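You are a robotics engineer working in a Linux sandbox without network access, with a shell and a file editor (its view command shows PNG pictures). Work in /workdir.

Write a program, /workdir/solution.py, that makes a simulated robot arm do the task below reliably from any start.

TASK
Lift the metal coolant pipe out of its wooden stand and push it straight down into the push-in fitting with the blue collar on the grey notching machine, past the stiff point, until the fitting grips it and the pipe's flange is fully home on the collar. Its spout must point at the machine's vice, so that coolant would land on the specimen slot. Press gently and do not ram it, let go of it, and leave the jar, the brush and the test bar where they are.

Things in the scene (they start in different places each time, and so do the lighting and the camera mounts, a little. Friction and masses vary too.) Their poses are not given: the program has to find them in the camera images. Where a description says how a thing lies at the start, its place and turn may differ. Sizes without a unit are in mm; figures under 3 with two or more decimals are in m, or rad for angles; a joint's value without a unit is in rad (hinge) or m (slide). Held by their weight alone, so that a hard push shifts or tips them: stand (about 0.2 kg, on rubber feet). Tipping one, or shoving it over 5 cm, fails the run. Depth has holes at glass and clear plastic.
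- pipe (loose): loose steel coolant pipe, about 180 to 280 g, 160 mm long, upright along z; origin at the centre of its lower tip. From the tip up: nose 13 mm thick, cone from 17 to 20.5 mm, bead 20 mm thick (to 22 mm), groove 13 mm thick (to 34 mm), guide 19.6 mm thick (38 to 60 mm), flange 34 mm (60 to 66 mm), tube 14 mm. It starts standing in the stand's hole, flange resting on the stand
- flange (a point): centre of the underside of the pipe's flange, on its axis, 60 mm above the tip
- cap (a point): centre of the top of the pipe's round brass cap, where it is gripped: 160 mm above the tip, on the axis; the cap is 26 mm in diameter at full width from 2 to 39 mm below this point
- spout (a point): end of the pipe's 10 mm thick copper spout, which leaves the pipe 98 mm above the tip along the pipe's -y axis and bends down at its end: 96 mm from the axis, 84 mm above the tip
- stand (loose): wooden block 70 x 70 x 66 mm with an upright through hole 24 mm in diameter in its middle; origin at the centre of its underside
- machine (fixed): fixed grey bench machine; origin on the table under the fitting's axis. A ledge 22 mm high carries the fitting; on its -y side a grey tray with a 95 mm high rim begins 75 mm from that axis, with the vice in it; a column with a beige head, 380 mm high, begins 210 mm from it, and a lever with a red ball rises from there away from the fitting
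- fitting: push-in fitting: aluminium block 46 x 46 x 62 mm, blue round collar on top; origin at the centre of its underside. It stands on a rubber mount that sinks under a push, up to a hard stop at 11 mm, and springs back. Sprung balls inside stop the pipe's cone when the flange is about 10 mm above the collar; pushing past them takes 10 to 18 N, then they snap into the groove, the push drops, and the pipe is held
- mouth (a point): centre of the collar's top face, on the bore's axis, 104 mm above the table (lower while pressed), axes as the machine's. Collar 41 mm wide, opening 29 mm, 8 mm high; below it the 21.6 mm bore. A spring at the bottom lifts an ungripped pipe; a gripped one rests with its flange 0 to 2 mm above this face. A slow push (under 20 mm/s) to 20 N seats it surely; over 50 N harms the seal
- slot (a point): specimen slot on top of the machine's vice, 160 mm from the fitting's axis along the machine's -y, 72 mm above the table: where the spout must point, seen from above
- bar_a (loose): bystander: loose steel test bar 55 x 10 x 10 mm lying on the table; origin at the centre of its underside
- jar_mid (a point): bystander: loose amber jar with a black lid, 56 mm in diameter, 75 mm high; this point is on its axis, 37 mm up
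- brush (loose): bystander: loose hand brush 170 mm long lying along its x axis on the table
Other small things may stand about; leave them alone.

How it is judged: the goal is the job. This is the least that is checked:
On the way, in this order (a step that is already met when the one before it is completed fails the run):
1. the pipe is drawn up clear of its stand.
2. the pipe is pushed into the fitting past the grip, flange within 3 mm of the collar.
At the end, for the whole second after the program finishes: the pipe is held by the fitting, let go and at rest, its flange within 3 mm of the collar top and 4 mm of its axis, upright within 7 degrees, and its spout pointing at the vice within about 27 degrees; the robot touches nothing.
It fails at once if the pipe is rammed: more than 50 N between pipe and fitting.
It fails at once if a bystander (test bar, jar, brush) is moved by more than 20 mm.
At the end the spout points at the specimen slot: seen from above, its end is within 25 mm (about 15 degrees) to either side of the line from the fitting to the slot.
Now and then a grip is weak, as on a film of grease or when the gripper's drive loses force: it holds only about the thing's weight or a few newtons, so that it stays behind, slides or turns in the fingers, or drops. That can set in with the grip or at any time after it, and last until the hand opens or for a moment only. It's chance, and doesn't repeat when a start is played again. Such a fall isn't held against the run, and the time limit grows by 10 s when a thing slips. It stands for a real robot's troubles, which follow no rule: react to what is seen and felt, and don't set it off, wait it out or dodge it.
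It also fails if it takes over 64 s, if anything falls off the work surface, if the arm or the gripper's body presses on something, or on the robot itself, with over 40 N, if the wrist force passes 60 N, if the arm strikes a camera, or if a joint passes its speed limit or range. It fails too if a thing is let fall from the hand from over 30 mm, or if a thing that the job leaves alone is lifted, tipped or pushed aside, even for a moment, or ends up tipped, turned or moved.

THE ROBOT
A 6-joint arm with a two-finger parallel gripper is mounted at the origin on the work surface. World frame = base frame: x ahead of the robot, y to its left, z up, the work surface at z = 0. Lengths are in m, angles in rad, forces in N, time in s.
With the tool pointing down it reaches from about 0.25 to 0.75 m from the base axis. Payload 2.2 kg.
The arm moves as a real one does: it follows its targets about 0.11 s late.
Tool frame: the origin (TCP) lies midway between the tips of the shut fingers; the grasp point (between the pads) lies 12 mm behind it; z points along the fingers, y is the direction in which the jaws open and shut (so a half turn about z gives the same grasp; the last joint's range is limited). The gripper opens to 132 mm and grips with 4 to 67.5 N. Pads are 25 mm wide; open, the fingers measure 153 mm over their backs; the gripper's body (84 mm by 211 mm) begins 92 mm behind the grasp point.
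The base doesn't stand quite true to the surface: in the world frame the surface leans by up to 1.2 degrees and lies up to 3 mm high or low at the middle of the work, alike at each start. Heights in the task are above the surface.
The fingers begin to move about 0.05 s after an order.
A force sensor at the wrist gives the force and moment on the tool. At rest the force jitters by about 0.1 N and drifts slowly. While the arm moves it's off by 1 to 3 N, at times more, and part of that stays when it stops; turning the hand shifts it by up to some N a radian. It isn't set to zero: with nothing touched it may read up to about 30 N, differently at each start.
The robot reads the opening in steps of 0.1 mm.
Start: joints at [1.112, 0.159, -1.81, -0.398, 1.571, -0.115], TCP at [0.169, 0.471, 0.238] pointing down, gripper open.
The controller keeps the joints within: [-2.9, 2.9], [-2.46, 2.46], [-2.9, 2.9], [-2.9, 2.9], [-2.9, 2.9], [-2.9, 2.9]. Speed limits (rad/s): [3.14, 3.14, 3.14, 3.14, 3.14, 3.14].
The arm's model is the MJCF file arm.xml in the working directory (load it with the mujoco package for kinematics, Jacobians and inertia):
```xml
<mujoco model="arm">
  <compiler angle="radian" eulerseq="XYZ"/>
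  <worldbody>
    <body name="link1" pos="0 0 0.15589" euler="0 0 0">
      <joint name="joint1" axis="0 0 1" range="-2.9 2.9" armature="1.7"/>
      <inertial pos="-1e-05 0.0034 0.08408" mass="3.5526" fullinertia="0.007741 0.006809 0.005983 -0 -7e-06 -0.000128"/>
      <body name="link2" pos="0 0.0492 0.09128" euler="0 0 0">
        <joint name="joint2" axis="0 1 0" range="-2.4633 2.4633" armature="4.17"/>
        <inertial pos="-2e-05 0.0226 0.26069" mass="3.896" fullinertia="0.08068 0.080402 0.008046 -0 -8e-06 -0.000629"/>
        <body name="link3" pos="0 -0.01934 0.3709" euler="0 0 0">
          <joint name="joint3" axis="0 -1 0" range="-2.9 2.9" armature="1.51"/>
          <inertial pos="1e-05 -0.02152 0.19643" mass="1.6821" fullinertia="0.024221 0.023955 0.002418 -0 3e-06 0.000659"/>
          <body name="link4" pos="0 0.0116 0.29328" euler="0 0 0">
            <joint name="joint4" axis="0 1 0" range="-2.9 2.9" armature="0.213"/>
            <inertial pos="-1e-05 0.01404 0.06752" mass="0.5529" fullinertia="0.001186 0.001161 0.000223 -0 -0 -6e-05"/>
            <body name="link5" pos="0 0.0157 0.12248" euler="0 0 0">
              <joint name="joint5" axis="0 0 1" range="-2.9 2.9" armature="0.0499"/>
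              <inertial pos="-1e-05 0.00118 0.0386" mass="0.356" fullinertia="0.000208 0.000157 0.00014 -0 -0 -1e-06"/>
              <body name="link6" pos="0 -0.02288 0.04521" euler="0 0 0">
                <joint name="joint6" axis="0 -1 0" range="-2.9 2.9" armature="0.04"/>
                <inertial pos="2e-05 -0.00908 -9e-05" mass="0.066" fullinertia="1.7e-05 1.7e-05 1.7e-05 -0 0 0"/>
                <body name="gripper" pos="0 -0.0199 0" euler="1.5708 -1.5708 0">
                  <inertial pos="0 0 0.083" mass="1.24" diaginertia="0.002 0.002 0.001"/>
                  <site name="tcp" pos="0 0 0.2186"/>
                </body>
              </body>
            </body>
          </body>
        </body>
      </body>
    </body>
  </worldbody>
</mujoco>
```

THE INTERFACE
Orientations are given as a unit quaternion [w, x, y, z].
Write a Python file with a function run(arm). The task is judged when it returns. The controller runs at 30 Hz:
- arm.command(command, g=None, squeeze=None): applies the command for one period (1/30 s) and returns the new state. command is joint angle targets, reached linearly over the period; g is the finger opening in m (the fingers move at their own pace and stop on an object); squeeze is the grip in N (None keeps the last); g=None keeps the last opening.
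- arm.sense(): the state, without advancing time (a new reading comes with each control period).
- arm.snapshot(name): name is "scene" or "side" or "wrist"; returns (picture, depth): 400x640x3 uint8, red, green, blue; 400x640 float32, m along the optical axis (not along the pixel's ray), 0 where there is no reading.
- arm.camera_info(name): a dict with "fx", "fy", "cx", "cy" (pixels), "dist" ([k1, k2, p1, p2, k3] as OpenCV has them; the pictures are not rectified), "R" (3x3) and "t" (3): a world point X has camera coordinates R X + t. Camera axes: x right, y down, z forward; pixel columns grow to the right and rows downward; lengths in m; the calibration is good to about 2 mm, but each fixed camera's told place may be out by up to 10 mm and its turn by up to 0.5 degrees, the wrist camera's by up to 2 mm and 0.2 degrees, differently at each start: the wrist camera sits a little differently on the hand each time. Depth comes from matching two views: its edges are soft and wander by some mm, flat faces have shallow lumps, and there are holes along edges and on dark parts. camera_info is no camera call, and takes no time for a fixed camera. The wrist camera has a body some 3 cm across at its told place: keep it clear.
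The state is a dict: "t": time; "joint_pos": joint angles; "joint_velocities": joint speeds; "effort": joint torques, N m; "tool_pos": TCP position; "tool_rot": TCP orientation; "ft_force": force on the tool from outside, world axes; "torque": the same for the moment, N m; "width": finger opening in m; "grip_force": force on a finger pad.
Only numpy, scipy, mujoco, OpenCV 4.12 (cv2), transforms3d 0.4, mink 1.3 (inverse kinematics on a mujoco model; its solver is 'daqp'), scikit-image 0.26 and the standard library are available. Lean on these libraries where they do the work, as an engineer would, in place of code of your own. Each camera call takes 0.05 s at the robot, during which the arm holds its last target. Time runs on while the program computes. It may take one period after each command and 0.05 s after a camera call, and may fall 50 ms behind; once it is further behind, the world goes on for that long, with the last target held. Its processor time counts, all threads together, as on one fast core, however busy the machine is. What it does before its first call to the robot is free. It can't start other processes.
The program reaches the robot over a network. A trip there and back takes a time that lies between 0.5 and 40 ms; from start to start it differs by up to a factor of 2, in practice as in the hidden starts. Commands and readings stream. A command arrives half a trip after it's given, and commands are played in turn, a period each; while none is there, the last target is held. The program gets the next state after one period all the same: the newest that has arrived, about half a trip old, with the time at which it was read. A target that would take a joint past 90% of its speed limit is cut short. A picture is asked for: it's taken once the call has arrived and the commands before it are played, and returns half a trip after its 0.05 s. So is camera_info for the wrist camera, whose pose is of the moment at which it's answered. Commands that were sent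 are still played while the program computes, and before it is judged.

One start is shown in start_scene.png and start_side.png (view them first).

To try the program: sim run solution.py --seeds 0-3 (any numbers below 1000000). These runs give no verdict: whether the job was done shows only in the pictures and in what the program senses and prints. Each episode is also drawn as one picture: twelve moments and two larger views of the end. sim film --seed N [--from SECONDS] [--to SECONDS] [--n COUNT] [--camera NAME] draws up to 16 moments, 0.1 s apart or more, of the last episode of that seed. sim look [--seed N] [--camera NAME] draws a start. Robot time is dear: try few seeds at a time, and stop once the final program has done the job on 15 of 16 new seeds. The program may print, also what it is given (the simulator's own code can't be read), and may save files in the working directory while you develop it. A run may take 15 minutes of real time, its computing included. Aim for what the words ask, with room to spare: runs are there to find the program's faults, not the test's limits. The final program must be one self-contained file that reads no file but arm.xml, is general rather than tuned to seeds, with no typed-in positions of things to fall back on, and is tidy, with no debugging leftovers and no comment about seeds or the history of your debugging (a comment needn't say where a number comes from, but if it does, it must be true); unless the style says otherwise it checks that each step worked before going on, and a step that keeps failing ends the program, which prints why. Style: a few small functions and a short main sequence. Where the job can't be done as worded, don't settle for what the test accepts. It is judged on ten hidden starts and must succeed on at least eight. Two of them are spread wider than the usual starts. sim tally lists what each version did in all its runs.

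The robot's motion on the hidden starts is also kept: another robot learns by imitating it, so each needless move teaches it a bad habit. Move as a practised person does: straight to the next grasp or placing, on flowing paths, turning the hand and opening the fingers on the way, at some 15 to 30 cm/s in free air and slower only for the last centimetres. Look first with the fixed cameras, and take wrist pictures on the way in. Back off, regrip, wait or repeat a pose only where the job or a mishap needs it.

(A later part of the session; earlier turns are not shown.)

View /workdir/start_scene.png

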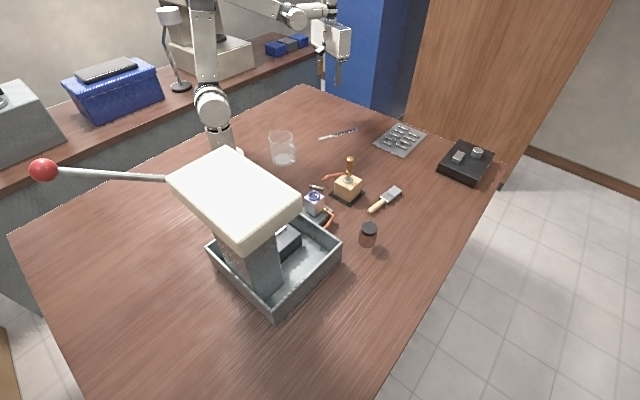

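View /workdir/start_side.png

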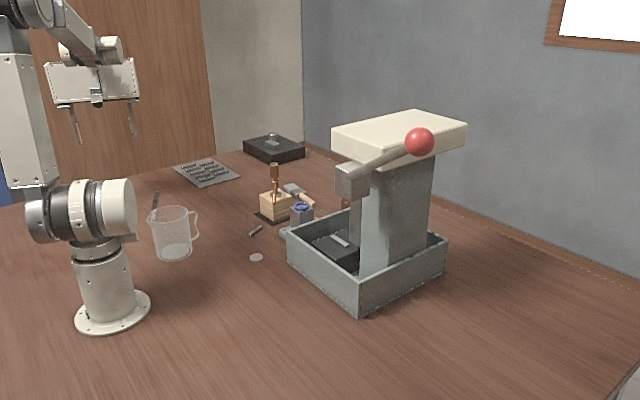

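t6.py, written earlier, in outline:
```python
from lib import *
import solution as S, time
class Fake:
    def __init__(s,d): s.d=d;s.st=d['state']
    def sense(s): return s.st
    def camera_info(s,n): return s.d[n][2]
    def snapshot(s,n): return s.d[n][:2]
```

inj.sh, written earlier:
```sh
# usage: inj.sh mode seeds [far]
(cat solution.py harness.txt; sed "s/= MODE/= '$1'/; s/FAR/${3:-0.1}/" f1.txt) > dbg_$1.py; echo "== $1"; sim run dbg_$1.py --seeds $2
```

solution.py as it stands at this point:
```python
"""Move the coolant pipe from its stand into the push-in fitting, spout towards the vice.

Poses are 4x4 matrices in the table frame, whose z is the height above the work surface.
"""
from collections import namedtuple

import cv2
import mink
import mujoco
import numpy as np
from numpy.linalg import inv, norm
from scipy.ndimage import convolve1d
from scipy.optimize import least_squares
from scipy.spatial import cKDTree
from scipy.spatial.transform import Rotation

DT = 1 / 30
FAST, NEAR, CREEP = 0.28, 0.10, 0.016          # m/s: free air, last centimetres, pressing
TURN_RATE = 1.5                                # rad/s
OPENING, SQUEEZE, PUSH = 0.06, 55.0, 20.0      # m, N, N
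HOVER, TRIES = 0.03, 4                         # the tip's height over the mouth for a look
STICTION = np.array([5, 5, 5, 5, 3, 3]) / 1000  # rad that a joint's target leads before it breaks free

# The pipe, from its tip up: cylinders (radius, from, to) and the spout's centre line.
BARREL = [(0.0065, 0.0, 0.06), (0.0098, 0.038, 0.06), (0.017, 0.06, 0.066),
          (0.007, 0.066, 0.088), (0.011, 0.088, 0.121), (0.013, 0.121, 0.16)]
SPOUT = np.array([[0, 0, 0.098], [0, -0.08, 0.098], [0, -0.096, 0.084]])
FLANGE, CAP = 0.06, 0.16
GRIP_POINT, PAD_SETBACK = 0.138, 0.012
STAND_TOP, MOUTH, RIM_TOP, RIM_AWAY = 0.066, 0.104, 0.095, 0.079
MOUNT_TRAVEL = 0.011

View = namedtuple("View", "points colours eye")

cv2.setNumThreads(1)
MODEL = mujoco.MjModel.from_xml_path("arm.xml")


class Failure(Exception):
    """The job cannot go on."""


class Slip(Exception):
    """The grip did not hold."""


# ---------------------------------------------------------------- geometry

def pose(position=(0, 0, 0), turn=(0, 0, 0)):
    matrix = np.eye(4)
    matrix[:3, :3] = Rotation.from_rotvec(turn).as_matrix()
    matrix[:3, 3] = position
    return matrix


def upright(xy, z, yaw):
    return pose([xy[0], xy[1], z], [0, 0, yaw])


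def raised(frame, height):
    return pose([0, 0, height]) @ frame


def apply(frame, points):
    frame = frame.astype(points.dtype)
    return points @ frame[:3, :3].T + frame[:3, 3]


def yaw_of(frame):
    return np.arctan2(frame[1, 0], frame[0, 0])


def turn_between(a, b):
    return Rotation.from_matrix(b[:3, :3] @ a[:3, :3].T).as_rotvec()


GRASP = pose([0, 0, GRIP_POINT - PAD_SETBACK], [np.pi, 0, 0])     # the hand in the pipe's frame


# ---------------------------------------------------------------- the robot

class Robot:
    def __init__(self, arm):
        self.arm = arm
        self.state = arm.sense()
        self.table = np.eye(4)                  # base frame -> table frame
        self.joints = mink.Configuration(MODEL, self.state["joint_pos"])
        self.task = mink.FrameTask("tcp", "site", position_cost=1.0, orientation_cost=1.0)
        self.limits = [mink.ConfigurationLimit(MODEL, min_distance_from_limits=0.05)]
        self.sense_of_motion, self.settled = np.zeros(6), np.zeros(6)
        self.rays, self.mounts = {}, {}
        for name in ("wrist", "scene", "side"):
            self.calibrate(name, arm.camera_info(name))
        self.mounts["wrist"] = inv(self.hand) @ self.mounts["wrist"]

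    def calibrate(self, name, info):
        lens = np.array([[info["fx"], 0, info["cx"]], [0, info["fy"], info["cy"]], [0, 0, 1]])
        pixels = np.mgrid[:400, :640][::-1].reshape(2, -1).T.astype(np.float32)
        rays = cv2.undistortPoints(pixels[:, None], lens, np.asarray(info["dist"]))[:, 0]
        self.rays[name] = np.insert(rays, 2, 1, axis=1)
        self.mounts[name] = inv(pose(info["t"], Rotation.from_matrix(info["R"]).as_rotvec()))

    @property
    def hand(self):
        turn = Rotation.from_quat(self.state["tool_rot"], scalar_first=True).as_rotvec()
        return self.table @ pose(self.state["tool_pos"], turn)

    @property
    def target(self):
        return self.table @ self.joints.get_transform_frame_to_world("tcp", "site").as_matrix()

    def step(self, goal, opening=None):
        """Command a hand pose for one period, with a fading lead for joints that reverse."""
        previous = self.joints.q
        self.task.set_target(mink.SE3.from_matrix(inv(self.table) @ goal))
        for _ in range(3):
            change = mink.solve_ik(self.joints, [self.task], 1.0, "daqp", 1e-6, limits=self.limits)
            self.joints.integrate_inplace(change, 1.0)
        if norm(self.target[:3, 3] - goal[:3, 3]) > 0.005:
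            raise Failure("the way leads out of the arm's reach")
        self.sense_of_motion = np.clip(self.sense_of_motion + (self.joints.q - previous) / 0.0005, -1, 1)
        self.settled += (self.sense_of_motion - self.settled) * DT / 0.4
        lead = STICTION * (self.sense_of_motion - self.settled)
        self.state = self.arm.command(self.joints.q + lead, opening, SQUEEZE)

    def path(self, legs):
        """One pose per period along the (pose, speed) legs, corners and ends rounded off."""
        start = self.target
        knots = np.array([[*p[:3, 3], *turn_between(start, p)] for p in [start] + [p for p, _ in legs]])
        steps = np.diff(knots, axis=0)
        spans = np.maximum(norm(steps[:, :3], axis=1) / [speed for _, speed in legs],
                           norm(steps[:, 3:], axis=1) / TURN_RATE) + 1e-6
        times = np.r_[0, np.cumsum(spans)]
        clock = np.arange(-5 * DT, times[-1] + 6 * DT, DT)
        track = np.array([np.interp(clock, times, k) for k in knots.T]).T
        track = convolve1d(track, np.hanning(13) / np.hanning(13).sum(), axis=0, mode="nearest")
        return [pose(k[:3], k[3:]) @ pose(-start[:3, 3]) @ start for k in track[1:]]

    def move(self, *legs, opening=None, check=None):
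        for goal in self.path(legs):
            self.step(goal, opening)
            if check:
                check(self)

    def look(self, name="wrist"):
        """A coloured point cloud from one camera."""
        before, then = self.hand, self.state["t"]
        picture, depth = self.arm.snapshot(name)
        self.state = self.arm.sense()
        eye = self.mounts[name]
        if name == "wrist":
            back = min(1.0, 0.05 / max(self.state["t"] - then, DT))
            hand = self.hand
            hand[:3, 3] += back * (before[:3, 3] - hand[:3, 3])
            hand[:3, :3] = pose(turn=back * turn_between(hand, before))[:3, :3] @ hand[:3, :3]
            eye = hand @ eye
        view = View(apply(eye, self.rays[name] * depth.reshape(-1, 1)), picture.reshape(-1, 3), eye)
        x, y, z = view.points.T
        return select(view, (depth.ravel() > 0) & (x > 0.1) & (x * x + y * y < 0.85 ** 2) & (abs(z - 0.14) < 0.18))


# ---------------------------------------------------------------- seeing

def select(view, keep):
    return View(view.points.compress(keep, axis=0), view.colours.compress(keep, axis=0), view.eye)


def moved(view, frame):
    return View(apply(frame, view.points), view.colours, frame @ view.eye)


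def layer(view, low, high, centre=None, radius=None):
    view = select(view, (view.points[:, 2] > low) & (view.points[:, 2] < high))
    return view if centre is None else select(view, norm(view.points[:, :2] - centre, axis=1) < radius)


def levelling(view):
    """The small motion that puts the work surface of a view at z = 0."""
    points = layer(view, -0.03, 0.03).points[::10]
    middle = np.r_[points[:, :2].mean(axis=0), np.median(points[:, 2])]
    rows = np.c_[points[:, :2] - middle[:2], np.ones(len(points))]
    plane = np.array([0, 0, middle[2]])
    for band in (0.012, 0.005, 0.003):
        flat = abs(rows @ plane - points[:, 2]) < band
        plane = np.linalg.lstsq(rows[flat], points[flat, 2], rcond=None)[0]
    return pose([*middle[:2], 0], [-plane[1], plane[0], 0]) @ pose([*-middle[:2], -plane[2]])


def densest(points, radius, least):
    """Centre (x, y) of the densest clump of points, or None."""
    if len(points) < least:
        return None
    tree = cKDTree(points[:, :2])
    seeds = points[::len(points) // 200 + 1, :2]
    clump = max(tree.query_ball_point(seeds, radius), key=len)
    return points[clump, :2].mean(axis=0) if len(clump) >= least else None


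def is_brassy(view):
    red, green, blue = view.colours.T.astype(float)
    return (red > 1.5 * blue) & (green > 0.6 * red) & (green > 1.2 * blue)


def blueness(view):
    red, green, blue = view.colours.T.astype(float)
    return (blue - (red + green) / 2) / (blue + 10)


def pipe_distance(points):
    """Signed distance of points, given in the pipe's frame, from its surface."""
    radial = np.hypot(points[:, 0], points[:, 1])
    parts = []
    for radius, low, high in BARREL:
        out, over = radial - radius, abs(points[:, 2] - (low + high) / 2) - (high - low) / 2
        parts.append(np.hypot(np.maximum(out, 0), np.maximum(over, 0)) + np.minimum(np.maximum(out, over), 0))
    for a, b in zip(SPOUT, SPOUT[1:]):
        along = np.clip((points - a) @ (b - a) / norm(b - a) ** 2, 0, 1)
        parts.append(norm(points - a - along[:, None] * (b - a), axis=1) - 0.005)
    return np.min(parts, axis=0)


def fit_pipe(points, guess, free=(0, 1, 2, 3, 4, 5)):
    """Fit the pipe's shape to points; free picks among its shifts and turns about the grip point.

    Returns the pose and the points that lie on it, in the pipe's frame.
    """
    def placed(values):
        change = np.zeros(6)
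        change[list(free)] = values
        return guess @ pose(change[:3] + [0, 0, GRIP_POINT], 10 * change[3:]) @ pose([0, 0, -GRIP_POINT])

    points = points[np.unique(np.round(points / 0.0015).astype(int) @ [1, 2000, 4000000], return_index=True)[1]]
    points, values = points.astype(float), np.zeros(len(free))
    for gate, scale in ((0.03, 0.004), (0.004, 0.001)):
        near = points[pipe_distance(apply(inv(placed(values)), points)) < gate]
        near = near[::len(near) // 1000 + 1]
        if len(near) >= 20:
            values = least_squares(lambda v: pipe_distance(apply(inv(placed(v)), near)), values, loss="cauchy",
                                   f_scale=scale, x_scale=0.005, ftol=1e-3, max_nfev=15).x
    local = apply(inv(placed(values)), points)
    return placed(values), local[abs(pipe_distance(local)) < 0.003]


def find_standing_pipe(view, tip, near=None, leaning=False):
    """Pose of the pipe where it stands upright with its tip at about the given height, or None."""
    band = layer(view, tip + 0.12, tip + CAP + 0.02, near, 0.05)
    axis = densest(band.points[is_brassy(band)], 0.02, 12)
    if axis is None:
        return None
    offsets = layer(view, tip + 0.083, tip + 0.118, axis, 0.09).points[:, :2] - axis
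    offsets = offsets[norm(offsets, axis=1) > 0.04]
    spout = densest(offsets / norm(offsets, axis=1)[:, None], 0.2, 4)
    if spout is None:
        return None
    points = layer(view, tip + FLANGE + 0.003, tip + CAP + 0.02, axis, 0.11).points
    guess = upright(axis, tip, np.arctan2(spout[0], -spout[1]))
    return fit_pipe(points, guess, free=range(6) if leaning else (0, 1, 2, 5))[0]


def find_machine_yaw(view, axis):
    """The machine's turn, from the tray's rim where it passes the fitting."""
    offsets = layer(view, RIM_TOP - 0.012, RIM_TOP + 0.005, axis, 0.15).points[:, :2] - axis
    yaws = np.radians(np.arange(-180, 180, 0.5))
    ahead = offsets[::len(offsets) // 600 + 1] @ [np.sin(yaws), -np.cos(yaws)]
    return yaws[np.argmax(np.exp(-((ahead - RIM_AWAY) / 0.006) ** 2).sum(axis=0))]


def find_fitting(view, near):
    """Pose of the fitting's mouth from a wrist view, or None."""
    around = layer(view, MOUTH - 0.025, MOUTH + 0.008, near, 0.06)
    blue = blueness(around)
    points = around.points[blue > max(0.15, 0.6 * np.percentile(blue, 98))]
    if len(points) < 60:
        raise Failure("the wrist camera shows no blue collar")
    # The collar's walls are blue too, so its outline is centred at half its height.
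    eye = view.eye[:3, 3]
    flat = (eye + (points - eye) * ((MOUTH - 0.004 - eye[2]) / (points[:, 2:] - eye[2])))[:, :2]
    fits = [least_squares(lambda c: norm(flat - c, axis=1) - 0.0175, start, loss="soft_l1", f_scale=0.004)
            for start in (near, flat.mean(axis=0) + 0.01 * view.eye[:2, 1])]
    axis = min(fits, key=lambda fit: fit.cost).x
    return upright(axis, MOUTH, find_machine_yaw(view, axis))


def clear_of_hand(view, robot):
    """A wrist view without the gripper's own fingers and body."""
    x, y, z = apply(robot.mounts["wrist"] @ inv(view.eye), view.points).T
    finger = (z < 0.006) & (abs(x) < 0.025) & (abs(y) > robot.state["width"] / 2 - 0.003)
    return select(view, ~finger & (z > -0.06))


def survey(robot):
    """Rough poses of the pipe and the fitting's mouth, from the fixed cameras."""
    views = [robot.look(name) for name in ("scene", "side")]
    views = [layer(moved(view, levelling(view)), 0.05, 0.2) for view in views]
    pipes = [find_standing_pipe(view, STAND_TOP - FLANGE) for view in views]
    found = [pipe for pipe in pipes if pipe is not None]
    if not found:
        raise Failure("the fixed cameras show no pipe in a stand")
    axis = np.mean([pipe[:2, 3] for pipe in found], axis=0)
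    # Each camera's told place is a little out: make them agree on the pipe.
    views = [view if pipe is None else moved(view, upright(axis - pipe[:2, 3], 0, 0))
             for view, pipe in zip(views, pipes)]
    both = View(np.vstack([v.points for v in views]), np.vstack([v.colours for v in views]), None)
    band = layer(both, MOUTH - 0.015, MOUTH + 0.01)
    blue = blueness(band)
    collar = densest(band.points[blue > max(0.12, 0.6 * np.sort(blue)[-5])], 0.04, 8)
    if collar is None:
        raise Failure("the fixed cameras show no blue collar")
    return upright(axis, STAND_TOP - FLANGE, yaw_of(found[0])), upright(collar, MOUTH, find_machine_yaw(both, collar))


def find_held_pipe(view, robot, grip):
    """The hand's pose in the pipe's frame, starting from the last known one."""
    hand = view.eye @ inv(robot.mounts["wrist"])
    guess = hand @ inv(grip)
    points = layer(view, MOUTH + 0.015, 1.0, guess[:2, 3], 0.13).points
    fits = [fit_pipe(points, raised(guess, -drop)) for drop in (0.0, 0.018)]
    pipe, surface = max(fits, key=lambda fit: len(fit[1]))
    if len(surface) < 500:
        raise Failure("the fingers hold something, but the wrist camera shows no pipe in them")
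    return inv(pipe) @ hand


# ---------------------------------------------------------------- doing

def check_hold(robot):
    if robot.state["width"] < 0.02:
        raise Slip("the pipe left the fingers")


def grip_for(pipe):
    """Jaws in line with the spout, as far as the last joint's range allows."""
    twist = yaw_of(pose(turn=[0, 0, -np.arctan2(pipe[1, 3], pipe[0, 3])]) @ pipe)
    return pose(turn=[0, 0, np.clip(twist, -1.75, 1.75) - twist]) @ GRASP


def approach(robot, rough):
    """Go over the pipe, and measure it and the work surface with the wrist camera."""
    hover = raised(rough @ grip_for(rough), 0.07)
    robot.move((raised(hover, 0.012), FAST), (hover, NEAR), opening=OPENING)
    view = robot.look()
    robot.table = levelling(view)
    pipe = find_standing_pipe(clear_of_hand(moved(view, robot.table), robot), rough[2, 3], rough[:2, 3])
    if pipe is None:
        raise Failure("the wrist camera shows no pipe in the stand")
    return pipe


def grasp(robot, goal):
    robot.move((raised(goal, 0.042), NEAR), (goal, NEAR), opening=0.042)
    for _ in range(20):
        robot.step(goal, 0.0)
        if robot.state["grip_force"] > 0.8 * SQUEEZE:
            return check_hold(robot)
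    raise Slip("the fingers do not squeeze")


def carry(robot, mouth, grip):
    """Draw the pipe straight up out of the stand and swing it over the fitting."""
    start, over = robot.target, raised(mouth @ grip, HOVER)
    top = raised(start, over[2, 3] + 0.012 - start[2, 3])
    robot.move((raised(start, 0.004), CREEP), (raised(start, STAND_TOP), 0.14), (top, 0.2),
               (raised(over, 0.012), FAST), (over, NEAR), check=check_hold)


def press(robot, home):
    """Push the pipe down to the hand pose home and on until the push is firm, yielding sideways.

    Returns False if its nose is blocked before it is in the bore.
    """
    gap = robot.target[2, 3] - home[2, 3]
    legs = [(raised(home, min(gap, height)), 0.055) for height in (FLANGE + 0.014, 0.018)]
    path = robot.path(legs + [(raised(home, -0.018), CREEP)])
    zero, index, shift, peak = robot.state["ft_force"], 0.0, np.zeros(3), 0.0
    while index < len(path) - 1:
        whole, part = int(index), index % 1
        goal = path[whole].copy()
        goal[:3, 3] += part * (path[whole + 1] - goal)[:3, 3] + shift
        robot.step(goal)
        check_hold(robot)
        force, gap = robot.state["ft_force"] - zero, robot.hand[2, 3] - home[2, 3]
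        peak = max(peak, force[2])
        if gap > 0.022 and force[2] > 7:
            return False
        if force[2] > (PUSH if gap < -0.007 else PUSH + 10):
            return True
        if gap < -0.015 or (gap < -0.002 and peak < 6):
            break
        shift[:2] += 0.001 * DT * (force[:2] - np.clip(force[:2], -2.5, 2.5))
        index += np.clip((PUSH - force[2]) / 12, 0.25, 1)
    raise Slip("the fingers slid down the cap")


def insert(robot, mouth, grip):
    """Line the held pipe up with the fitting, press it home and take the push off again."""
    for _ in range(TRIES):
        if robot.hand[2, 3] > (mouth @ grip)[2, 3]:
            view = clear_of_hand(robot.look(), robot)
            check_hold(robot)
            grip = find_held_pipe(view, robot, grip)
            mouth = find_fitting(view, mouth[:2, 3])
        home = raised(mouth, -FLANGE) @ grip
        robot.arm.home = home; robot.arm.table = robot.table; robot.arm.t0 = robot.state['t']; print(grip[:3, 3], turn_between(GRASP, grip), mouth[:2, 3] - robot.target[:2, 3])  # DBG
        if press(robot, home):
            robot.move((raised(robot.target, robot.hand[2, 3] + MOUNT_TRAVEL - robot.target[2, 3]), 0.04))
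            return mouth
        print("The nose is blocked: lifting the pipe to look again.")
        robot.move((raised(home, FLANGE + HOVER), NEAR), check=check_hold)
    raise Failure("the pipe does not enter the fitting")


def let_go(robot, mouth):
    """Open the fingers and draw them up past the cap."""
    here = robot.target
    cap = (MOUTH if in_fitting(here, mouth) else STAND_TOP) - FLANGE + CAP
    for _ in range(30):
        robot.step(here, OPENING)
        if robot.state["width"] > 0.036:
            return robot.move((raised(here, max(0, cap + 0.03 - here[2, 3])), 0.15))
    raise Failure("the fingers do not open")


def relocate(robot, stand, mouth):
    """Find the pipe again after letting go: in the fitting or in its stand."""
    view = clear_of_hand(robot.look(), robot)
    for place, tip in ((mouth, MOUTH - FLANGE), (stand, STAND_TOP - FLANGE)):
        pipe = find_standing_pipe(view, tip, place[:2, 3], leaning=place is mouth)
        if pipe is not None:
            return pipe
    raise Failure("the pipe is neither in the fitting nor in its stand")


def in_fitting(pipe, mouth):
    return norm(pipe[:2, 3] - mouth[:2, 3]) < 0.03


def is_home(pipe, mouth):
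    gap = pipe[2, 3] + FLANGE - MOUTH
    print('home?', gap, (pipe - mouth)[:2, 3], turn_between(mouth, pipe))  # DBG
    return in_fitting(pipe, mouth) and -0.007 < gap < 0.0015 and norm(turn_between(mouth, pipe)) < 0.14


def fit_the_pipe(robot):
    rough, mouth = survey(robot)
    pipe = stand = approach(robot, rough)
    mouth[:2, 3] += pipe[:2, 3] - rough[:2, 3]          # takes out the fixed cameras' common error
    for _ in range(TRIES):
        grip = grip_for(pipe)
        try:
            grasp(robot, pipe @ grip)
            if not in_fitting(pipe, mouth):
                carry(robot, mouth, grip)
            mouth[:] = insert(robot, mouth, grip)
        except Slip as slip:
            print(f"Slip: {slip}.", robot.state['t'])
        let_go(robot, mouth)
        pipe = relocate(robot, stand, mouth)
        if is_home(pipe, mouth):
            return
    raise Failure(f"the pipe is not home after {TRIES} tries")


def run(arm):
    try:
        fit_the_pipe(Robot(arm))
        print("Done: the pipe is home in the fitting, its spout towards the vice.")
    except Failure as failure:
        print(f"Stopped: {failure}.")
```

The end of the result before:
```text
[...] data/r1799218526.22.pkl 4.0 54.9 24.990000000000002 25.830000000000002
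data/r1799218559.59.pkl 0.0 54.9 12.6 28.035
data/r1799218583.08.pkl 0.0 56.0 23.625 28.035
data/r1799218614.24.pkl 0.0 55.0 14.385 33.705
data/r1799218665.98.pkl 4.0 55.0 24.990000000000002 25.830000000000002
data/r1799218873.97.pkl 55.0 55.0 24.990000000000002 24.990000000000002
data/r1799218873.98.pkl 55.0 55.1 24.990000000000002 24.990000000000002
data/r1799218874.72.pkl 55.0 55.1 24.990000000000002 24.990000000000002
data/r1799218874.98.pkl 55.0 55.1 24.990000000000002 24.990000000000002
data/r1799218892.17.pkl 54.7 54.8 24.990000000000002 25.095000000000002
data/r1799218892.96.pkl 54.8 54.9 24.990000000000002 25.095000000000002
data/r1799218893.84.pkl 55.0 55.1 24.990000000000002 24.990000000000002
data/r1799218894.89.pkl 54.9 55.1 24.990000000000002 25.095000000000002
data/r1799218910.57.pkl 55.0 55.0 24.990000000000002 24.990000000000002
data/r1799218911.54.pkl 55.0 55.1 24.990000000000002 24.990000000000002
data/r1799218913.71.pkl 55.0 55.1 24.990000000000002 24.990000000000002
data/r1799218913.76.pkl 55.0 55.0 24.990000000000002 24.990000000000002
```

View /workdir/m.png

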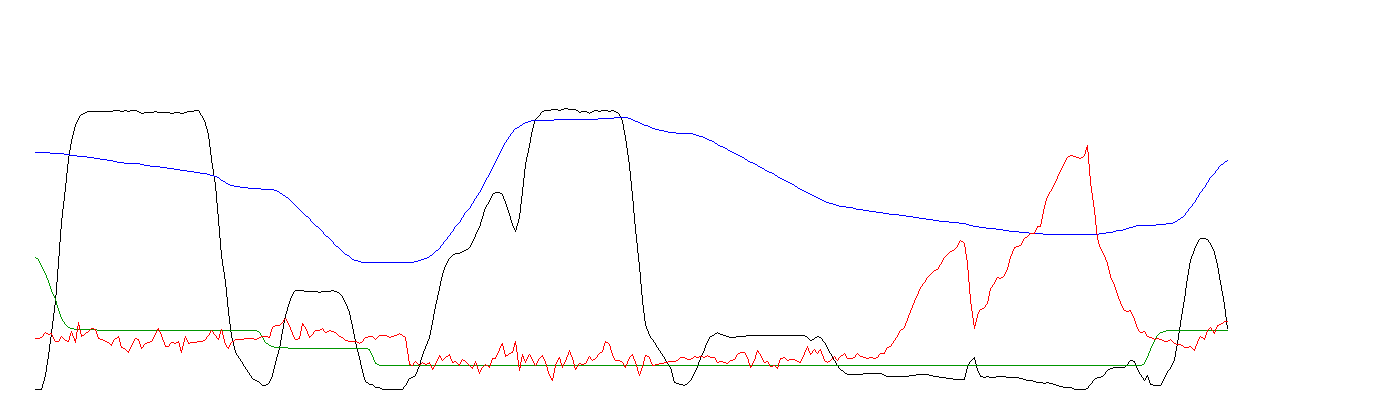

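```bash
cd /workdir; cp solution.py v_before_lying.py; python - <<'E'
s=open('solution.py').read()
def rep(a,b):
    global s
    assert a in s,a
    s=s.replace(a,b)
rep("OPENING, SQUEEZE, PUSH = 0.06, 55.0, 20.0      # m, N, N","OPENING, NARROW = 0.06, 0.042                  # finger openings\nSQUEEZE, PINCH, PUSH = 55.0, 4.0, 22.0         # N: firm grip, grip that lets the pipe pivot, final push")
rep("        self.state = arm.sense()\n","        self.state = arm.sense()\n        self.squeeze = SQUEEZE\n")
rep("lead, opening, SQUEEZE)","lead, opening, self.squeeze)")
rep("opening=0.042)","opening=NARROW)")
rep("0.8 * SQUEEZE","0.8 * robot.squeeze")
rep("if norm(self.target[:3, 3] - goal[:3, 3]) > 0.005:","if norm(self.target[:3, 3] - goal[:3, 3]) > 0.005 or norm(turn_between(self.target, goal)) > 0.1:")
rep("def find_machine_yaw(",'''def find_lying_pipe(view):
    """Pose of the pipe where it has fallen on the table, or None."""
    low = layer(view, 0.006, 0.05)
    caps = thinned(low.points[is_brassy(low) & (abs(low.points[:, 2] - 0.025) < 0.005)], 0.008)
    if len(caps) == 0:
        return None
    spine = np.r_[np.linspace([0, 0, 0.01], [0, 0, CAP - 0.005], 12), np.linspace(SPOUT[0], SPOUT[1], 8)]
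    thickness = -pipe_distance(spine)
    lies = [upright((0, 0), 0.014, heading) @ pose(turn=[0, side, 0]) @ pose([0, 0, -GRIP_POINT])
            for heading in np.radians(np.arange(0, 360, 5)) for side in (-np.pi / 2, np.pi / 2)]
    ridges = np.array([apply(lie, spine) + np.outer(thickness, [0, 0, 1]) for lie in lies])
    misses = cKDTree(thinned(low.points, 0.003)).query(caps[:, None, None] * [1, 1, 0] + ridges,
                                                       distance_upper_bound=0.012)[0]
    cost = np.minimum(misses, 0.012).mean(axis=2)
    cap, lie = np.unravel_index(cost.argmin(), cost.shape)
    guess = upright(caps[cap], 0, 0) @ lies[lie]
    pipe, surface = fit_pipe(layer(low, 0.006, 0.05, caps[cap, :2], 0.16).points, guess)
    print('lying', len(caps), cost.min(), len(surface), (surface[:, 1] < -0.03).sum(), pipe[:3, 2:].T, pipe[:3,1])  # DBG
    return pipe if len(surface) > 500 and (surface[:, 1] < -0.03).sum() > 60 else None


def find_machine_yaw(''')
rep("def densest(",'''def thinned(points, spacing):
    cells = np.round(points / spacing).astype(int) @ [1, 2000, 4000000]
    return points[np.unique(cells, return_index=True)[1]].astype(float)


def densest(''')
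rep("""    points = points[np.unique(np.round(points / 0.0015).astype(int) @ [1, 2000, 4000000], return_index=True)[1]]
    points, values = points.astype(float), np.zeros(len(free))
""","""    points, values = thinned(points, 0.0015), np.zeros(len(free))
""")
rep("def carry(",'''def stand_up(robot):
    """Pinch the fallen pipe by its cap, swing it upright on its tip and grip it firmly."""
    def find():
        view = clear_of_hand(robot.look(), robot)
        pipe = find_lying_pipe(view)
        if pipe is None:
            raise Failure("the pipe is not in the fitting, in its stand or in sight on the table")
        cap = apply(pipe, np.array([0, 0, GRIP_POINT]))
        across = np.cross(pipe[:3, 2], [0, 0, 1])
        across *= np.sign(across @ pipe[:3, 1])
        yaw = np.arctan2(-across[0], across[1])
        return view, pipe, upright(cap, max(cap[2] - PAD_SETBACK, 0.004), yaw) @ pose(turn=[np.pi, 0, 0])

    for _ in range(20):                                 # it may still be toppling
        robot.step(robot.target)
    robot.move((raised(find()[2], 0.13), FAST), opening=NARROW)
    view, pipe, goal = find()
    x, y, z = apply(inv(goal), view.points[pipe_distance(apply(inv(pipe), view.points)) > 0.008]).T
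    if ((abs(x) < 0.015) & (abs(y) < 0.034) & (z < -0.003) | (abs(x) < 0.05) & (abs(y) < 0.11) & (z < -0.1)).sum() > 40:
        raise Failure("there is no room for the hand at the fallen pipe")
    robot.squeeze = PINCH
    grasp(robot, goal)
    to_tip = (pipe - goal)[:2, 3]
    robot.move(*[(upright(to_tip * (1 - np.cos(a)), (GRIP_POINT - 0.019) * np.sin(a), 0) @ goal, NEAR)
                 for a in np.linspace(0.2, np.pi / 2, 8)], check=check_hold)
    robot.squeeze = SQUEEZE


def carry(''')
rep("""    raise Failure("the pipe is neither in the fitting nor in its stand")
""","""    return None
""")
rep('''"""Find the pipe again after letting go: in the fitting or in its stand."""''','''"""The pipe's pose after letting go, in the fitting or in its stand; None if it has fallen."""''')
rep("""        grip = grip_for(pipe)
        try:
            grasp(robot, pipe @ grip)
            if not in_fitting(pipe, mouth):
""","""        grip = GRASP if pipe is None else grip_for(pipe)
        try:
            if pipe is None:
                stand_up(robot)
            else:
                grasp(robot, pipe @ grip)
            if not in_fitting(robot.hand, mouth):
""")
rep("if is_home(pipe, mouth):","if pipe is not None and is_home(pipe, mouth):")
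rep("""    here = robot.target
    cap =""","""    here, robot.squeeze = robot.target, SQUEEZE
    cap =""")
open('solution.py','w').write(s)
E
sh inj.sh drop 0 0.08; sh inj.sh drop 2 0.15
```

```text
== drop
seed 0: ran (10.27 s, 0.57 s of it while the program computed)
  peaks (forces smoothed over 0.04 s; joint_speed as a share of its limit): {'wrist_N': 3.1, 'joint_speed': 0.37}
  printed:
    Slip: the pipe left the fingers. 5.9
    lying 136 0.002839970900093163 1699 208 [[ 0.3253 -0.9443 -0.0486]
     [ 0.5392  0.1074  0.019 ]] [0.9456 0.3251 0.0127]
    lying 108 0.0031929789342470894 1937 464 [[ 0.4803  0.8771 -0.0094]
     [ 0.4767 -0.1459  0.028 ]] [ 0.877  -0.48    0.0218]
    Stopped: there is no room for the hand at the fallen pipe.
    data/r1799219065.37.pkl
seed 0 drawn, picture: /workdir/pics/film_44_0.png
1 run
== drop
seed 2: ran (10.84 s, 0.42 s of it while the program computed)
  peaks (forces smoothed over 0.04 s; joint_speed as a share of its limit): {'wrist_N': 2.81, 'joint_speed': 0.5}
  printed:
    Slip: the pipe left the fingers. 5.9833
    lying 111 0.002147621519027567 1346 316 [[ 0.1163  0.9931  0.0116]
     [ 0.5584 -0.158   0.0256]] [-0.9928  0.1159  0.0318]
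    lying 107 0.0029531377799308003 1486 377 [[ 0.1647  0.9817  0.0958]
     [ 0.5566 -0.1499  0.0122]] [-0.9839  0.1704 -0.0538]
    Stopped: there is no room for the hand at the fallen pipe.
    data/r1799219087.90.pkl
seed 2 drawn, picture: /workdir/pics/film_45_2.png
1 run
```

```bash
cd /workdir; cat > t12.py <<'E'
from t6 import *
import sys
rows=[]
for f in sorted(glob.glob('data/r*.pkl'))[-int(sys.argv[1]):]:
    d=pickle.load(open(f,'rb'));w=[p[1][:310] for p in d['P'] if p[0]=='wrist'][1:4]
    rows.append(np.hstack(w+[w[0]*0]*(3-len(w))))
cv2.imwrite('m.png',np.vstack(rows)[...,::-1])
E
python t12.py 2
```

View /workdir/m.png

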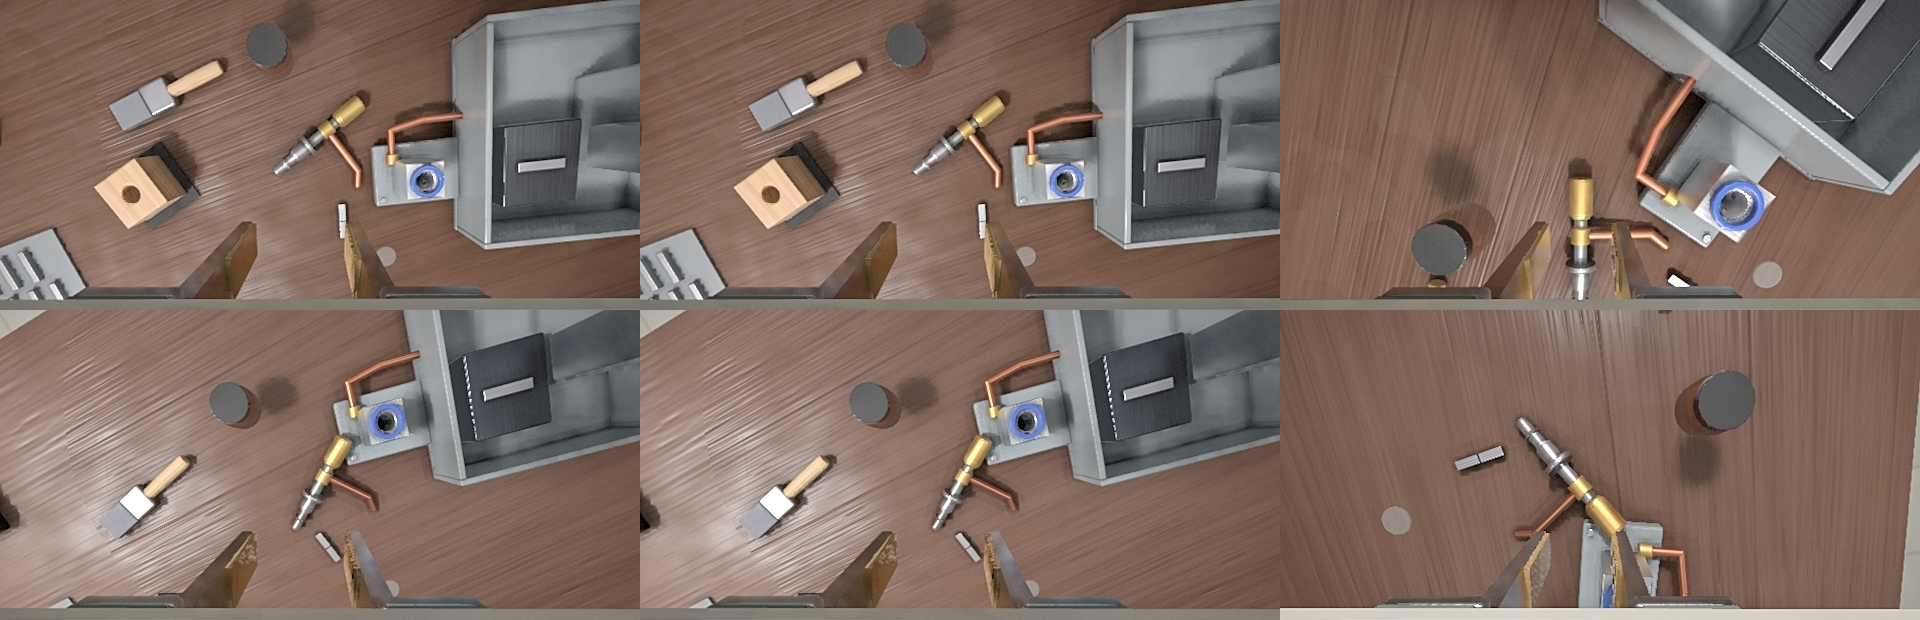

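```bash
cd /workdir; python - <<'E'
s=open('solution.py').read()
a=s.index("def find_lying_pipe");b=s.index("def find_machine_yaw")
s=s[:a]+'''def find_lying_pipe(view):
    """Pose of the fallen pipe, or None: two ridges, barrel and spout, leading from something brassy."""
    low = layer(view, 0.005, 0.06)
    caps = thinned(low.points[is_brassy(low)] * [1, 1, 0], 0.005)[:, :2]
    if len(caps) == 0:
        return None
    heights = np.zeros((800, 800))                      # 3 mm cells, the base in the middle
    np.maximum.at(heights, tuple((low.points[:, :2] / 0.003 + 400).astype(int).T), low.points[:, 2])

    def height_at(xy):
        return heights[tuple(np.moveaxis(xy / 0.003 + 400, -1, 0).astype(int))]

    spine = np.r_[np.linspace([0, 0, 0.01], [0, 0, CAP - 0.004], 12), np.linspace([0, -0.03, 0.098], SPOUT[1], 6)]
    flanks = np.r_[[[0, 0.023, 0]] * 12, [[0, 0, 0.013]] * 6]
    lies = [pose(turn=[0, 0, heading]) @ pose(turn=[0, side, 0]) @ pose([0, 0, -GRIP_POINT])
            for heading in np.radians(np.arange(0, 360, 5)) for side in (-np.pi / 2, np.pi / 2)]
    left, top, right = (height_at(caps[:, None, None] + [apply(lie, spine + k * flanks)[:, :2] for lie in lies])
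                        for k in (-1, 0, 1))
    ridge = np.clip(top - np.maximum(left, right), 0, 0.01).sum(axis=2)
    cap, lie = np.unravel_index(ridge.argmax(), ridge.shape)
    guess = upright(caps[cap], np.median(top[cap, lie, :12]) - 0.01, 0) @ lies[lie]
    pipe, surface = fit_pipe(layer(low, 0.005, 0.06, caps[cap], 0.16).points, guess)
    print('lying', len(caps), ridge.max(), len(surface), (surface[:, 1] < -0.03).sum(), pipe[:3, 2:].T, pipe[:3,1])  # DBG
    return pipe if ridge.max() > 0.11 and (surface[:, 1] < -0.03).sum() > 60 else None


'''+s[b:]
open('solution.py','w').write(s)
E
cat > t13.py <<'E'
from t6 import *
import sys
np.set_printoptions(precision=3)
def replay(f):
    d=pickle.load(open(f,'rb'));a=Fake({'state':d['s0'],**{n:(None,None,d['info'][n]) for n in d['info']}});r=S.Robot(a);first=True
    for n,im,dep,s0,s1 in d['P']:
        if n!='wrist':continue
        r.state=s0;a.st=s1;a.d['wrist']=(im,dep,None);v=r.look()
        if first: r.table=S.levelling(v);v=S.moved(v,r.table);first=False
        yield r,S.clear_of_hand(v,r),im,d['info']['wrist']
def draw(im,v,c,p):
    im=im.copy()
    if p is not None:
      for q in S.apply(np.linalg.inv(v.eye)@p,np.r_[np.linspace([0,0,0],[0,0,.16],9),S.SPOUT]): cv2.circle(im,(int(q[0]/q[2]*c['fx']+c['cx']+.5),int(q[1]/q[2]*c['fx']+c['cy']+.5)),1,(255,0,0),-1)
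    return im[:310]
if __name__=='__main__':
  rows=[]
  for f in sorted(glob.glob('data/r*.pkl'))[-int(sys.argv[1]):]:
    row=[]
    for r,v,im,c in list(replay(f))[:4]:
        t=time.time();p=S.find_lying_pipe(v);print(time.time()-t);row.append(draw(im,v,c,p))
    rows.append(np.hstack(row[1:]))
  cv2.imwrite('m.png',np.vstack(rows)[...,::-1])
E
python t13.py 2
```

View /workdir/m.png

```text
lying 234 0.11025108270347117 734 92 [[-0.966 -0.253  0.047]
 [ 0.731  0.287  0.01 ]] [ 0.257 -0.963  0.088]
0.17329645156860352
lying 392 0.18000000000000002 1828 314 [[ 0.328 -0.943 -0.051]
 [ 0.539  0.107  0.019]] [0.941 0.322 0.108]
0.23995065689086914
lying 403 0.178519321680069 1712 211 [[ 0.326 -0.944 -0.049]
 [ 0.539  0.107  0.019]] [0.945 0.326 0.014]
0.2048652172088623
lying 280 0.14952476263046266 2274 261 [[ 0.332 -0.942 -0.044]
 [ 0.54   0.109  0.02 ]] [0.943 0.332 0.01 ]
0.16599178314208984
lying 119 0.0960031721368432 200 102 [[ 0.545  0.837 -0.045]
 [ 0.342  0.227  0.016]] [-0.837  0.546  0.031]
0.10370135307312012
lying 286 0.18000000000000002 1757 296 [[ 0.552 -0.814  0.18 ]
 [ 0.515  0.083  0.004]] [0.798 0.579 0.167]
0.16744327545166016
lying 289 0.18000000000000002 1611 218 [[ 0.555 -0.813  0.178]
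 [ 0.518  0.079  0.006]] [0.811 0.576 0.102]
0.15373921394348145
lying 230 0.18000000000000002 2545 365 [[ 0.558 -0.809  0.185]
 [ 0.517  0.081  0.004]] [0.792 0.585 0.175]
0.1296229362487793
```

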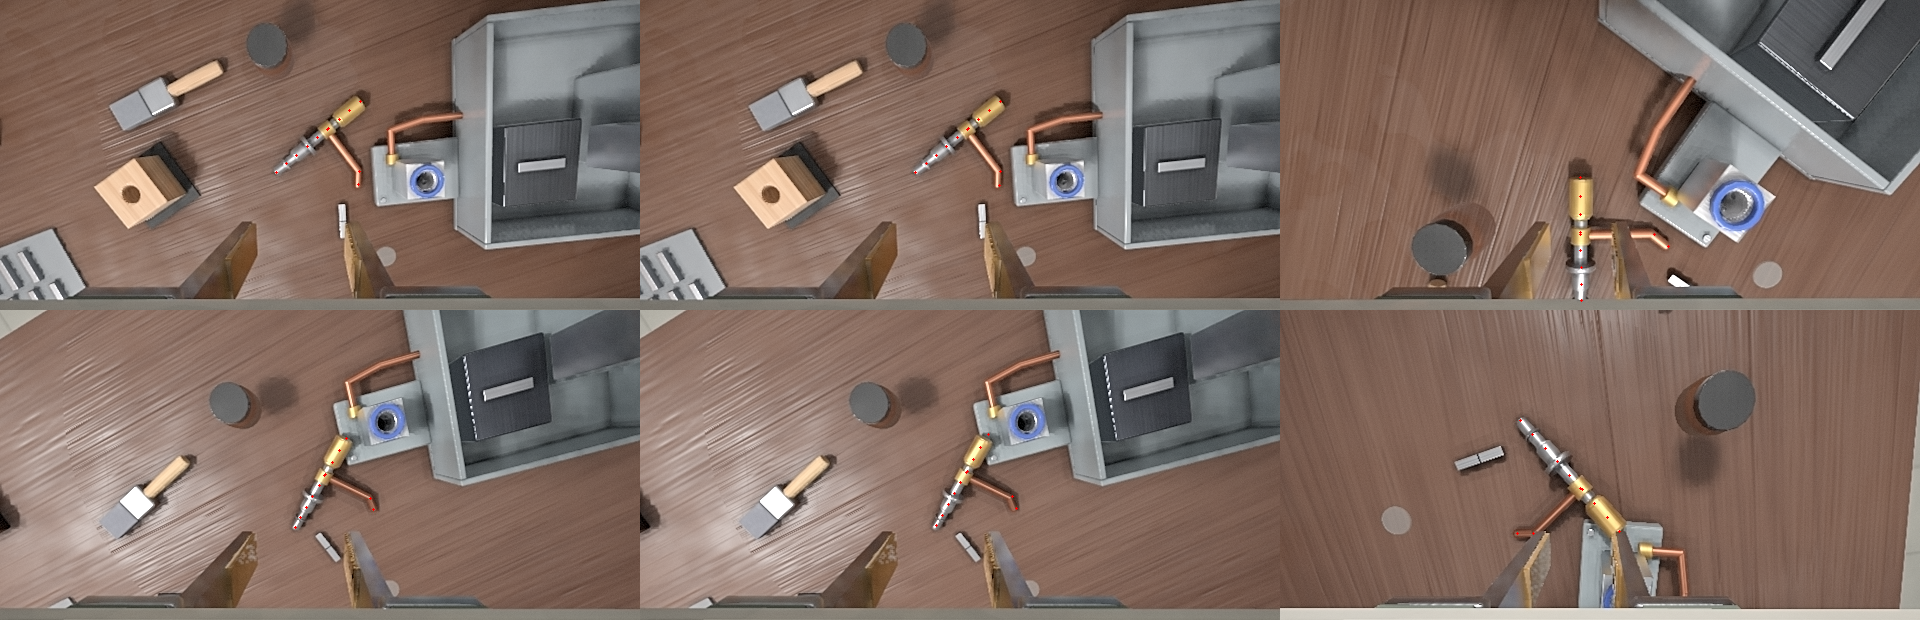

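```bash
cd /workdir; python - <<'E'
s=open('solution.py').read()
s=s.replace("ridge.max() > 0.11 and (surface[:, 1] < -0.03).sum() > 60","ridge.max() > 0.135 and len(surface) > 1000")
a=s.index("def stand_up");b=s.index("def carry(")
s=s[:a]+'''def pinch_pose(view, pipe):
    """The hand's pose astride the fallen pipe's cap, jaws in line with the spout."""
    cap = apply(pipe, np.array([0, 0, GRIP_POINT]))
    across = np.cross(pipe[:3, 2], [0, 0, 1])
    across *= np.sign(across @ pipe[:3, 1])
    spot = upright(cap, 0, np.arctan2(-across[0], across[1]))
    x, y, z = abs(apply(inv(spot), view.points[pipe_distance(apply(inv(pipe), view.points)) > 0.008])).T
    under_fingers, under_body = (np.percentile(np.r_[0, z[(x < dx) & (y < dy)]], 97)
                                 for dx, dy in ((0.015, 0.034), (0.05, 0.115)))
    height = max(cap[2] - PAD_SETBACK, under_fingers + 0.003, under_body - 0.1)
    print('pinch', cap, under_fingers, under_body, height)  # DBG
    if height > cap[2] - 0.004:
        raise Failure("there is no room for the hand at the fallen pipe")
    return raised(spot, height) @ pose(turn=[np.pi, 0, 0])


def stand_up(robot):
    """Pinch the fallen pipe by its cap, swing it upright on its tip and grip it firmly."""
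    for _ in range(15):                                 # it may still be toppling
        robot.step(robot.target)
    view = clear_of_hand(robot.look(), robot)
    pipe = find_lying_pipe(view)
    if pipe is None:
        raise Failure("the pipe is not in the fitting, in its stand or in sight on the table")
    goal = pinch_pose(view, pipe)
    robot.squeeze = PINCH
    grasp(robot, goal, (raised(goal, 0.14), FAST), (raised(goal, 0.05), 0.18))
    to_tip, rise = (pipe - goal)[:2, 3], GRIP_POINT * (1 - pipe[2, 2]) - pipe[2, 3] - 0.002
    robot.move(*[(upright(to_tip * (1 - np.cos(a)), rise * np.sin(a), 0) @ goal, NEAR)
                 for a in np.linspace(0.2, np.pi / 2, 8)], check=check_hold)
    robot.squeeze = SQUEEZE


'''+s[b:]
s=s.replace("""def grasp(robot, goal):
    robot.move((raised""","""def grasp(robot, goal, *way):
    robot.move(*way, (raised""")
open('solution.py','w').write(s)
E
sh inj.sh drop 0 0.08; sh inj.sh drop 2 0.15; python t12.py 2
```

View /workdir/m.png

```text
== drop
seed 0: ran (27.47 s, 0.49 s of it while the program computed)
  peaks (forces smoothed over 0.04 s; joint_speed as a share of its limit): {'wrist_N': 20.95, 'joint_speed': 0.75}
  printed:
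    Slip: the pipe left the fingers. 5.8083
    lying 414 0.17745770335197453 1809 302 [[ 0.3227 -0.9452 -0.0491]
     [ 0.5393  0.1074  0.0191]] [0.9426 0.3162 0.1078]
    pinch [ 0.5839 -0.023   0.0123] 0.0023703538 0.094901696 0.005370354
    [-0.0033  0.0001  0.1355] [-0.0433 -0.4409 -0.2391] [0.0046 0.0057]
    The nose is blocked: lifting the pipe to look again.
    [-0.003   0.0002  0.1353] [-0.0446 -0.4611 -0.2511] [0.0046 0.0003]
    The nose is blocked: lifting the pipe to look again.
    [-0.0029  0.0003  0.1353] [-0.0471 -0.4602 -0.2503] [ 0.0027 -0.0011]
    The nose is blocked: lifting the pipe to look again.
    [-0.0032  0.      0.1355] [-0.0452 -0.4138 -0.2183] [ 0.0027 -0.0013]
    home? -0.002231733880062467 [-0.0028  0.001 ] [ 0.0164  0.0121 -0.0067]
    Done: the pipe is home in the fitting, its spout towards the vice.
    data/r1799219213.24.pkl
seed 0 drawn, picture: /workdir/pics/film_46_0.png
1 run
== drop
seed 2: ran (8.75 s, 0.21 s of it while the program computed)
  peaks (forces smoothed over 0.04 s; joint_speed as a share of its limit): {'wrist_N': 2.82, 'joint_speed': 0.37}
  printed:
    Slip: the pipe left the fingers. 5.975
    lying 284 0.18000000000000002 1508 211 [[ 0.572  -0.8048  0.1584]
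     [ 0.5205  0.0766  0.007 ]] [0.8027 0.589  0.0934]
    pinch [ 0.5994 -0.0345  0.0289] 0.023242861 0.09695692 0.026242862
    Stopped: there is no room for the hand at the fallen pipe.
    data/r1799219233.94.pkl
seed 2 drawn, picture: /workdir/pics/film_47_2.png
1 run
```

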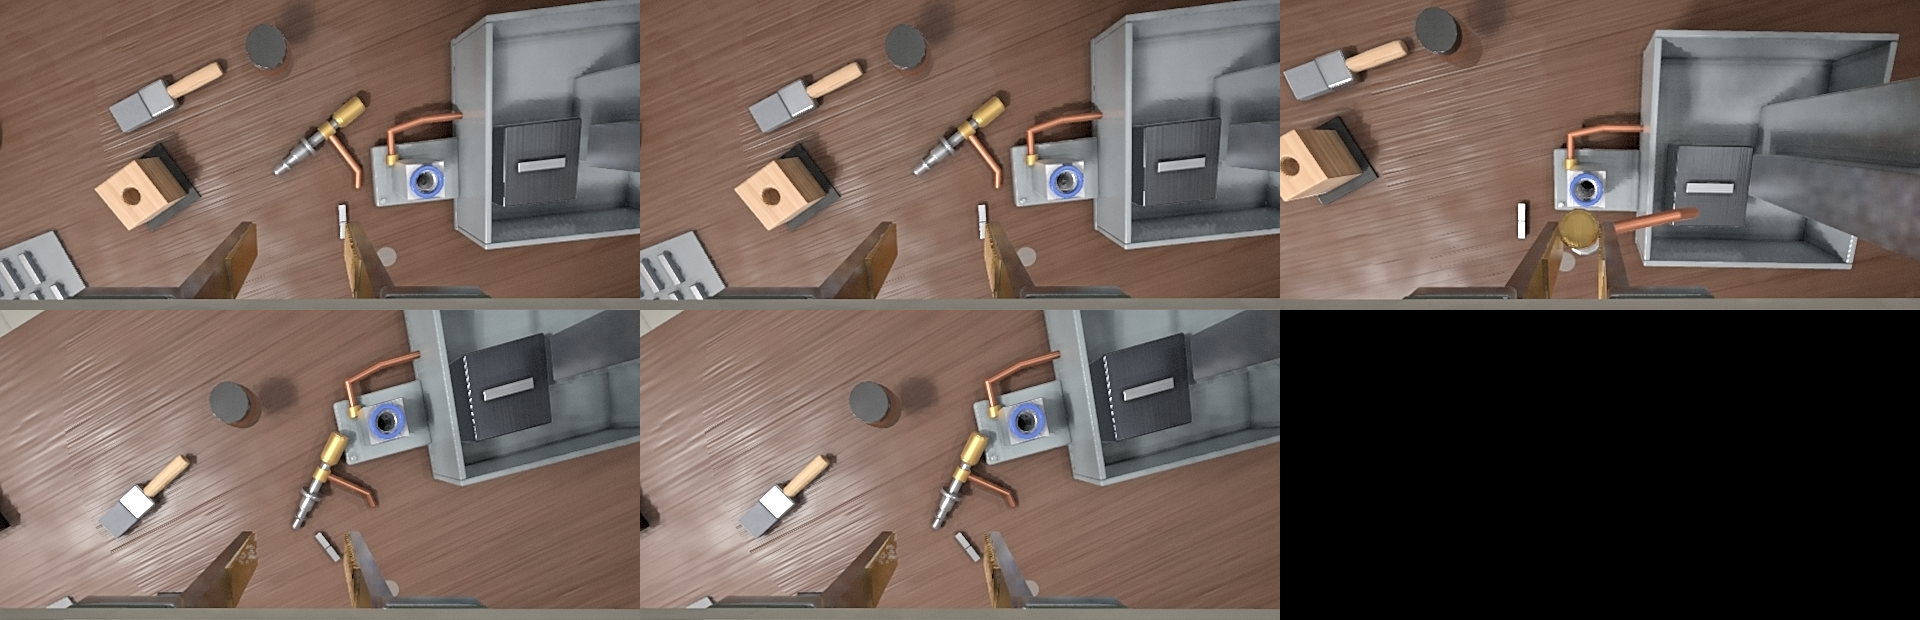

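```bash
cd /workdir; python - <<'E'
s=open('solution.py').read()
a=s.index("    to_tip, rise = ");b=s.index("    robot.squeeze = SQUEEZE\n\n\ndef carry(")
s=s[:a]+'''    # The arc tightens towards its top, so that the tip stays planted on the table.
    to_tip, low = (pipe - goal)[:2, 3], pipe[2, 3] + GRIP_POINT * pipe[2, 2]
    arc = [upright(to_tip * (1 - np.cos(a)), (GRIP_POINT - tighter) * np.sin(a) - low, 0) @ goal
           for a, tighter in zip(np.radians([25, 40, 55, 70, 80, 92]), [-0.008, -0.006, 0.002, 0.007, 0.011, 0.014])]
    robot.move(*[(point, NEAR) for point in arc], check=check_hold)
'''+s[b:]
s=s.replace("under_fingers + 0.003","under_fingers + 0.002").replace("height > cap[2] - 0.004","height > cap[2] - 0.003")
open('solution.py','w').write(s)
E
sh inj.sh drop 0 0.08; sh inj.sh drop 2 0.15; sh inj.sh drop 10 0.1
```

```text
== drop
seed 0: ran (26.58 s, 0.54 s of it while the program computed)
  peaks (forces smoothed over 0.04 s; joint_speed as a share of its limit): {'wrist_N': 20.5, 'joint_speed': 0.87}
  printed:
    Slip: the pipe left the fingers. 5.9
    lying 412 0.17956234335899357 1836 315 [[ 0.3223 -0.9453 -0.0494]
     [ 0.5395  0.1076  0.0191]] [0.9424 0.3156 0.1106]
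    pinch [ 0.584  -0.0229  0.0123] 0.0021197095 0.094888 0.0041197096
    [ 0.0027 -0.0007  0.1334] [-0.0613 -0.5518 -0.2219] [0.0067 0.0069]
    The nose is blocked: lifting the pipe to look again.
    [ 0.0029 -0.0007  0.1334] [-0.0654 -0.5629 -0.2261] [-0.0005  0.0022]
    The nose is blocked: lifting the pipe to look again.
    [ 0.003  -0.0008  0.1333] [-0.0654 -0.5557 -0.2229] [-0.0031  0.0012]
    home? -0.002379521044480956 [-0.0021  0.0007] [ 0.0187  0.0175 -0.0161]
    Done: the pipe is home in the fitting, its spout towards the vice.
    data/r1799219324.42.pkl
seed 0 drawn, picture: /workdir/pics/film_48_0.png
1 run
== drop
seed 2: ran (20.93 s, 0.49 s of it while the program computed)
  peaks (forces smoothed over 0.04 s; joint_speed as a share of its limit): {'wrist_N': 12.45, 'joint_speed': 0.87}
  printed:
    Slip: the pipe left the fingers. 6.0917
    lying 286 0.18000000000000002 1589 212 [[ 0.5669 -0.8054  0.1734]
     [ 0.5178  0.0755  0.006 ]] [0.8058 0.5858 0.0866]
    pinch [ 0.596  -0.0357  0.0299] 0.023377143 0.09647456 0.025377143
    [ 0.001  -0.0006  0.1415] [-0.063  -0.5865 -0.2144] [-0.0039 -0.0005]
    Slip: the fingers slid down the cap. 18.5667
    home? -0.004073981814773239 [-0.0049  0.0017] [0.0203 0.0142 0.0046]
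    Done: the pipe is home in the fitting, its spout towards the vice.
    data/r1799219362.99.pkl
seed 2 drawn, picture: /workdir/pics/film_49_2.png
1 run
== drop
seed 10: ran (21.25 s, 0.29 s of it while the program computed)
  peaks (forces smoothed over 0.04 s; joint_speed as a share of its limit): {'wrist_N': 17.21, 'joint_speed': 0.86}
  printed:
    Slip: the pipe left the fingers. 5.5917
    lying 360 0.18000000000000002 1838 304 [[ 0.5581 -0.8283 -0.0491]
     [ 0.5016  0.0454  0.0191]] [0.8273 0.551  0.1093]
    pinch [ 0.5786 -0.0689  0.0123] 0.0021212648 0.0024792687 0.004121265
    [ 0.0015 -0.0022  0.1318] [-0.056  -0.5214 -0.2204] [0.0021 0.0048]
    Slip: the fingers slid down the cap. 18.8083
    home? -0.002869572423089148 [0.0028 0.0062] [ 0.0245  0.0106 -0.0122]
    Done: the pipe is home in the fitting, its spout towards the vice.
    data/r1799219397.40.pkl
seed 10 drawn, picture: /workdir/pics/film_50_10.png
1 run
```

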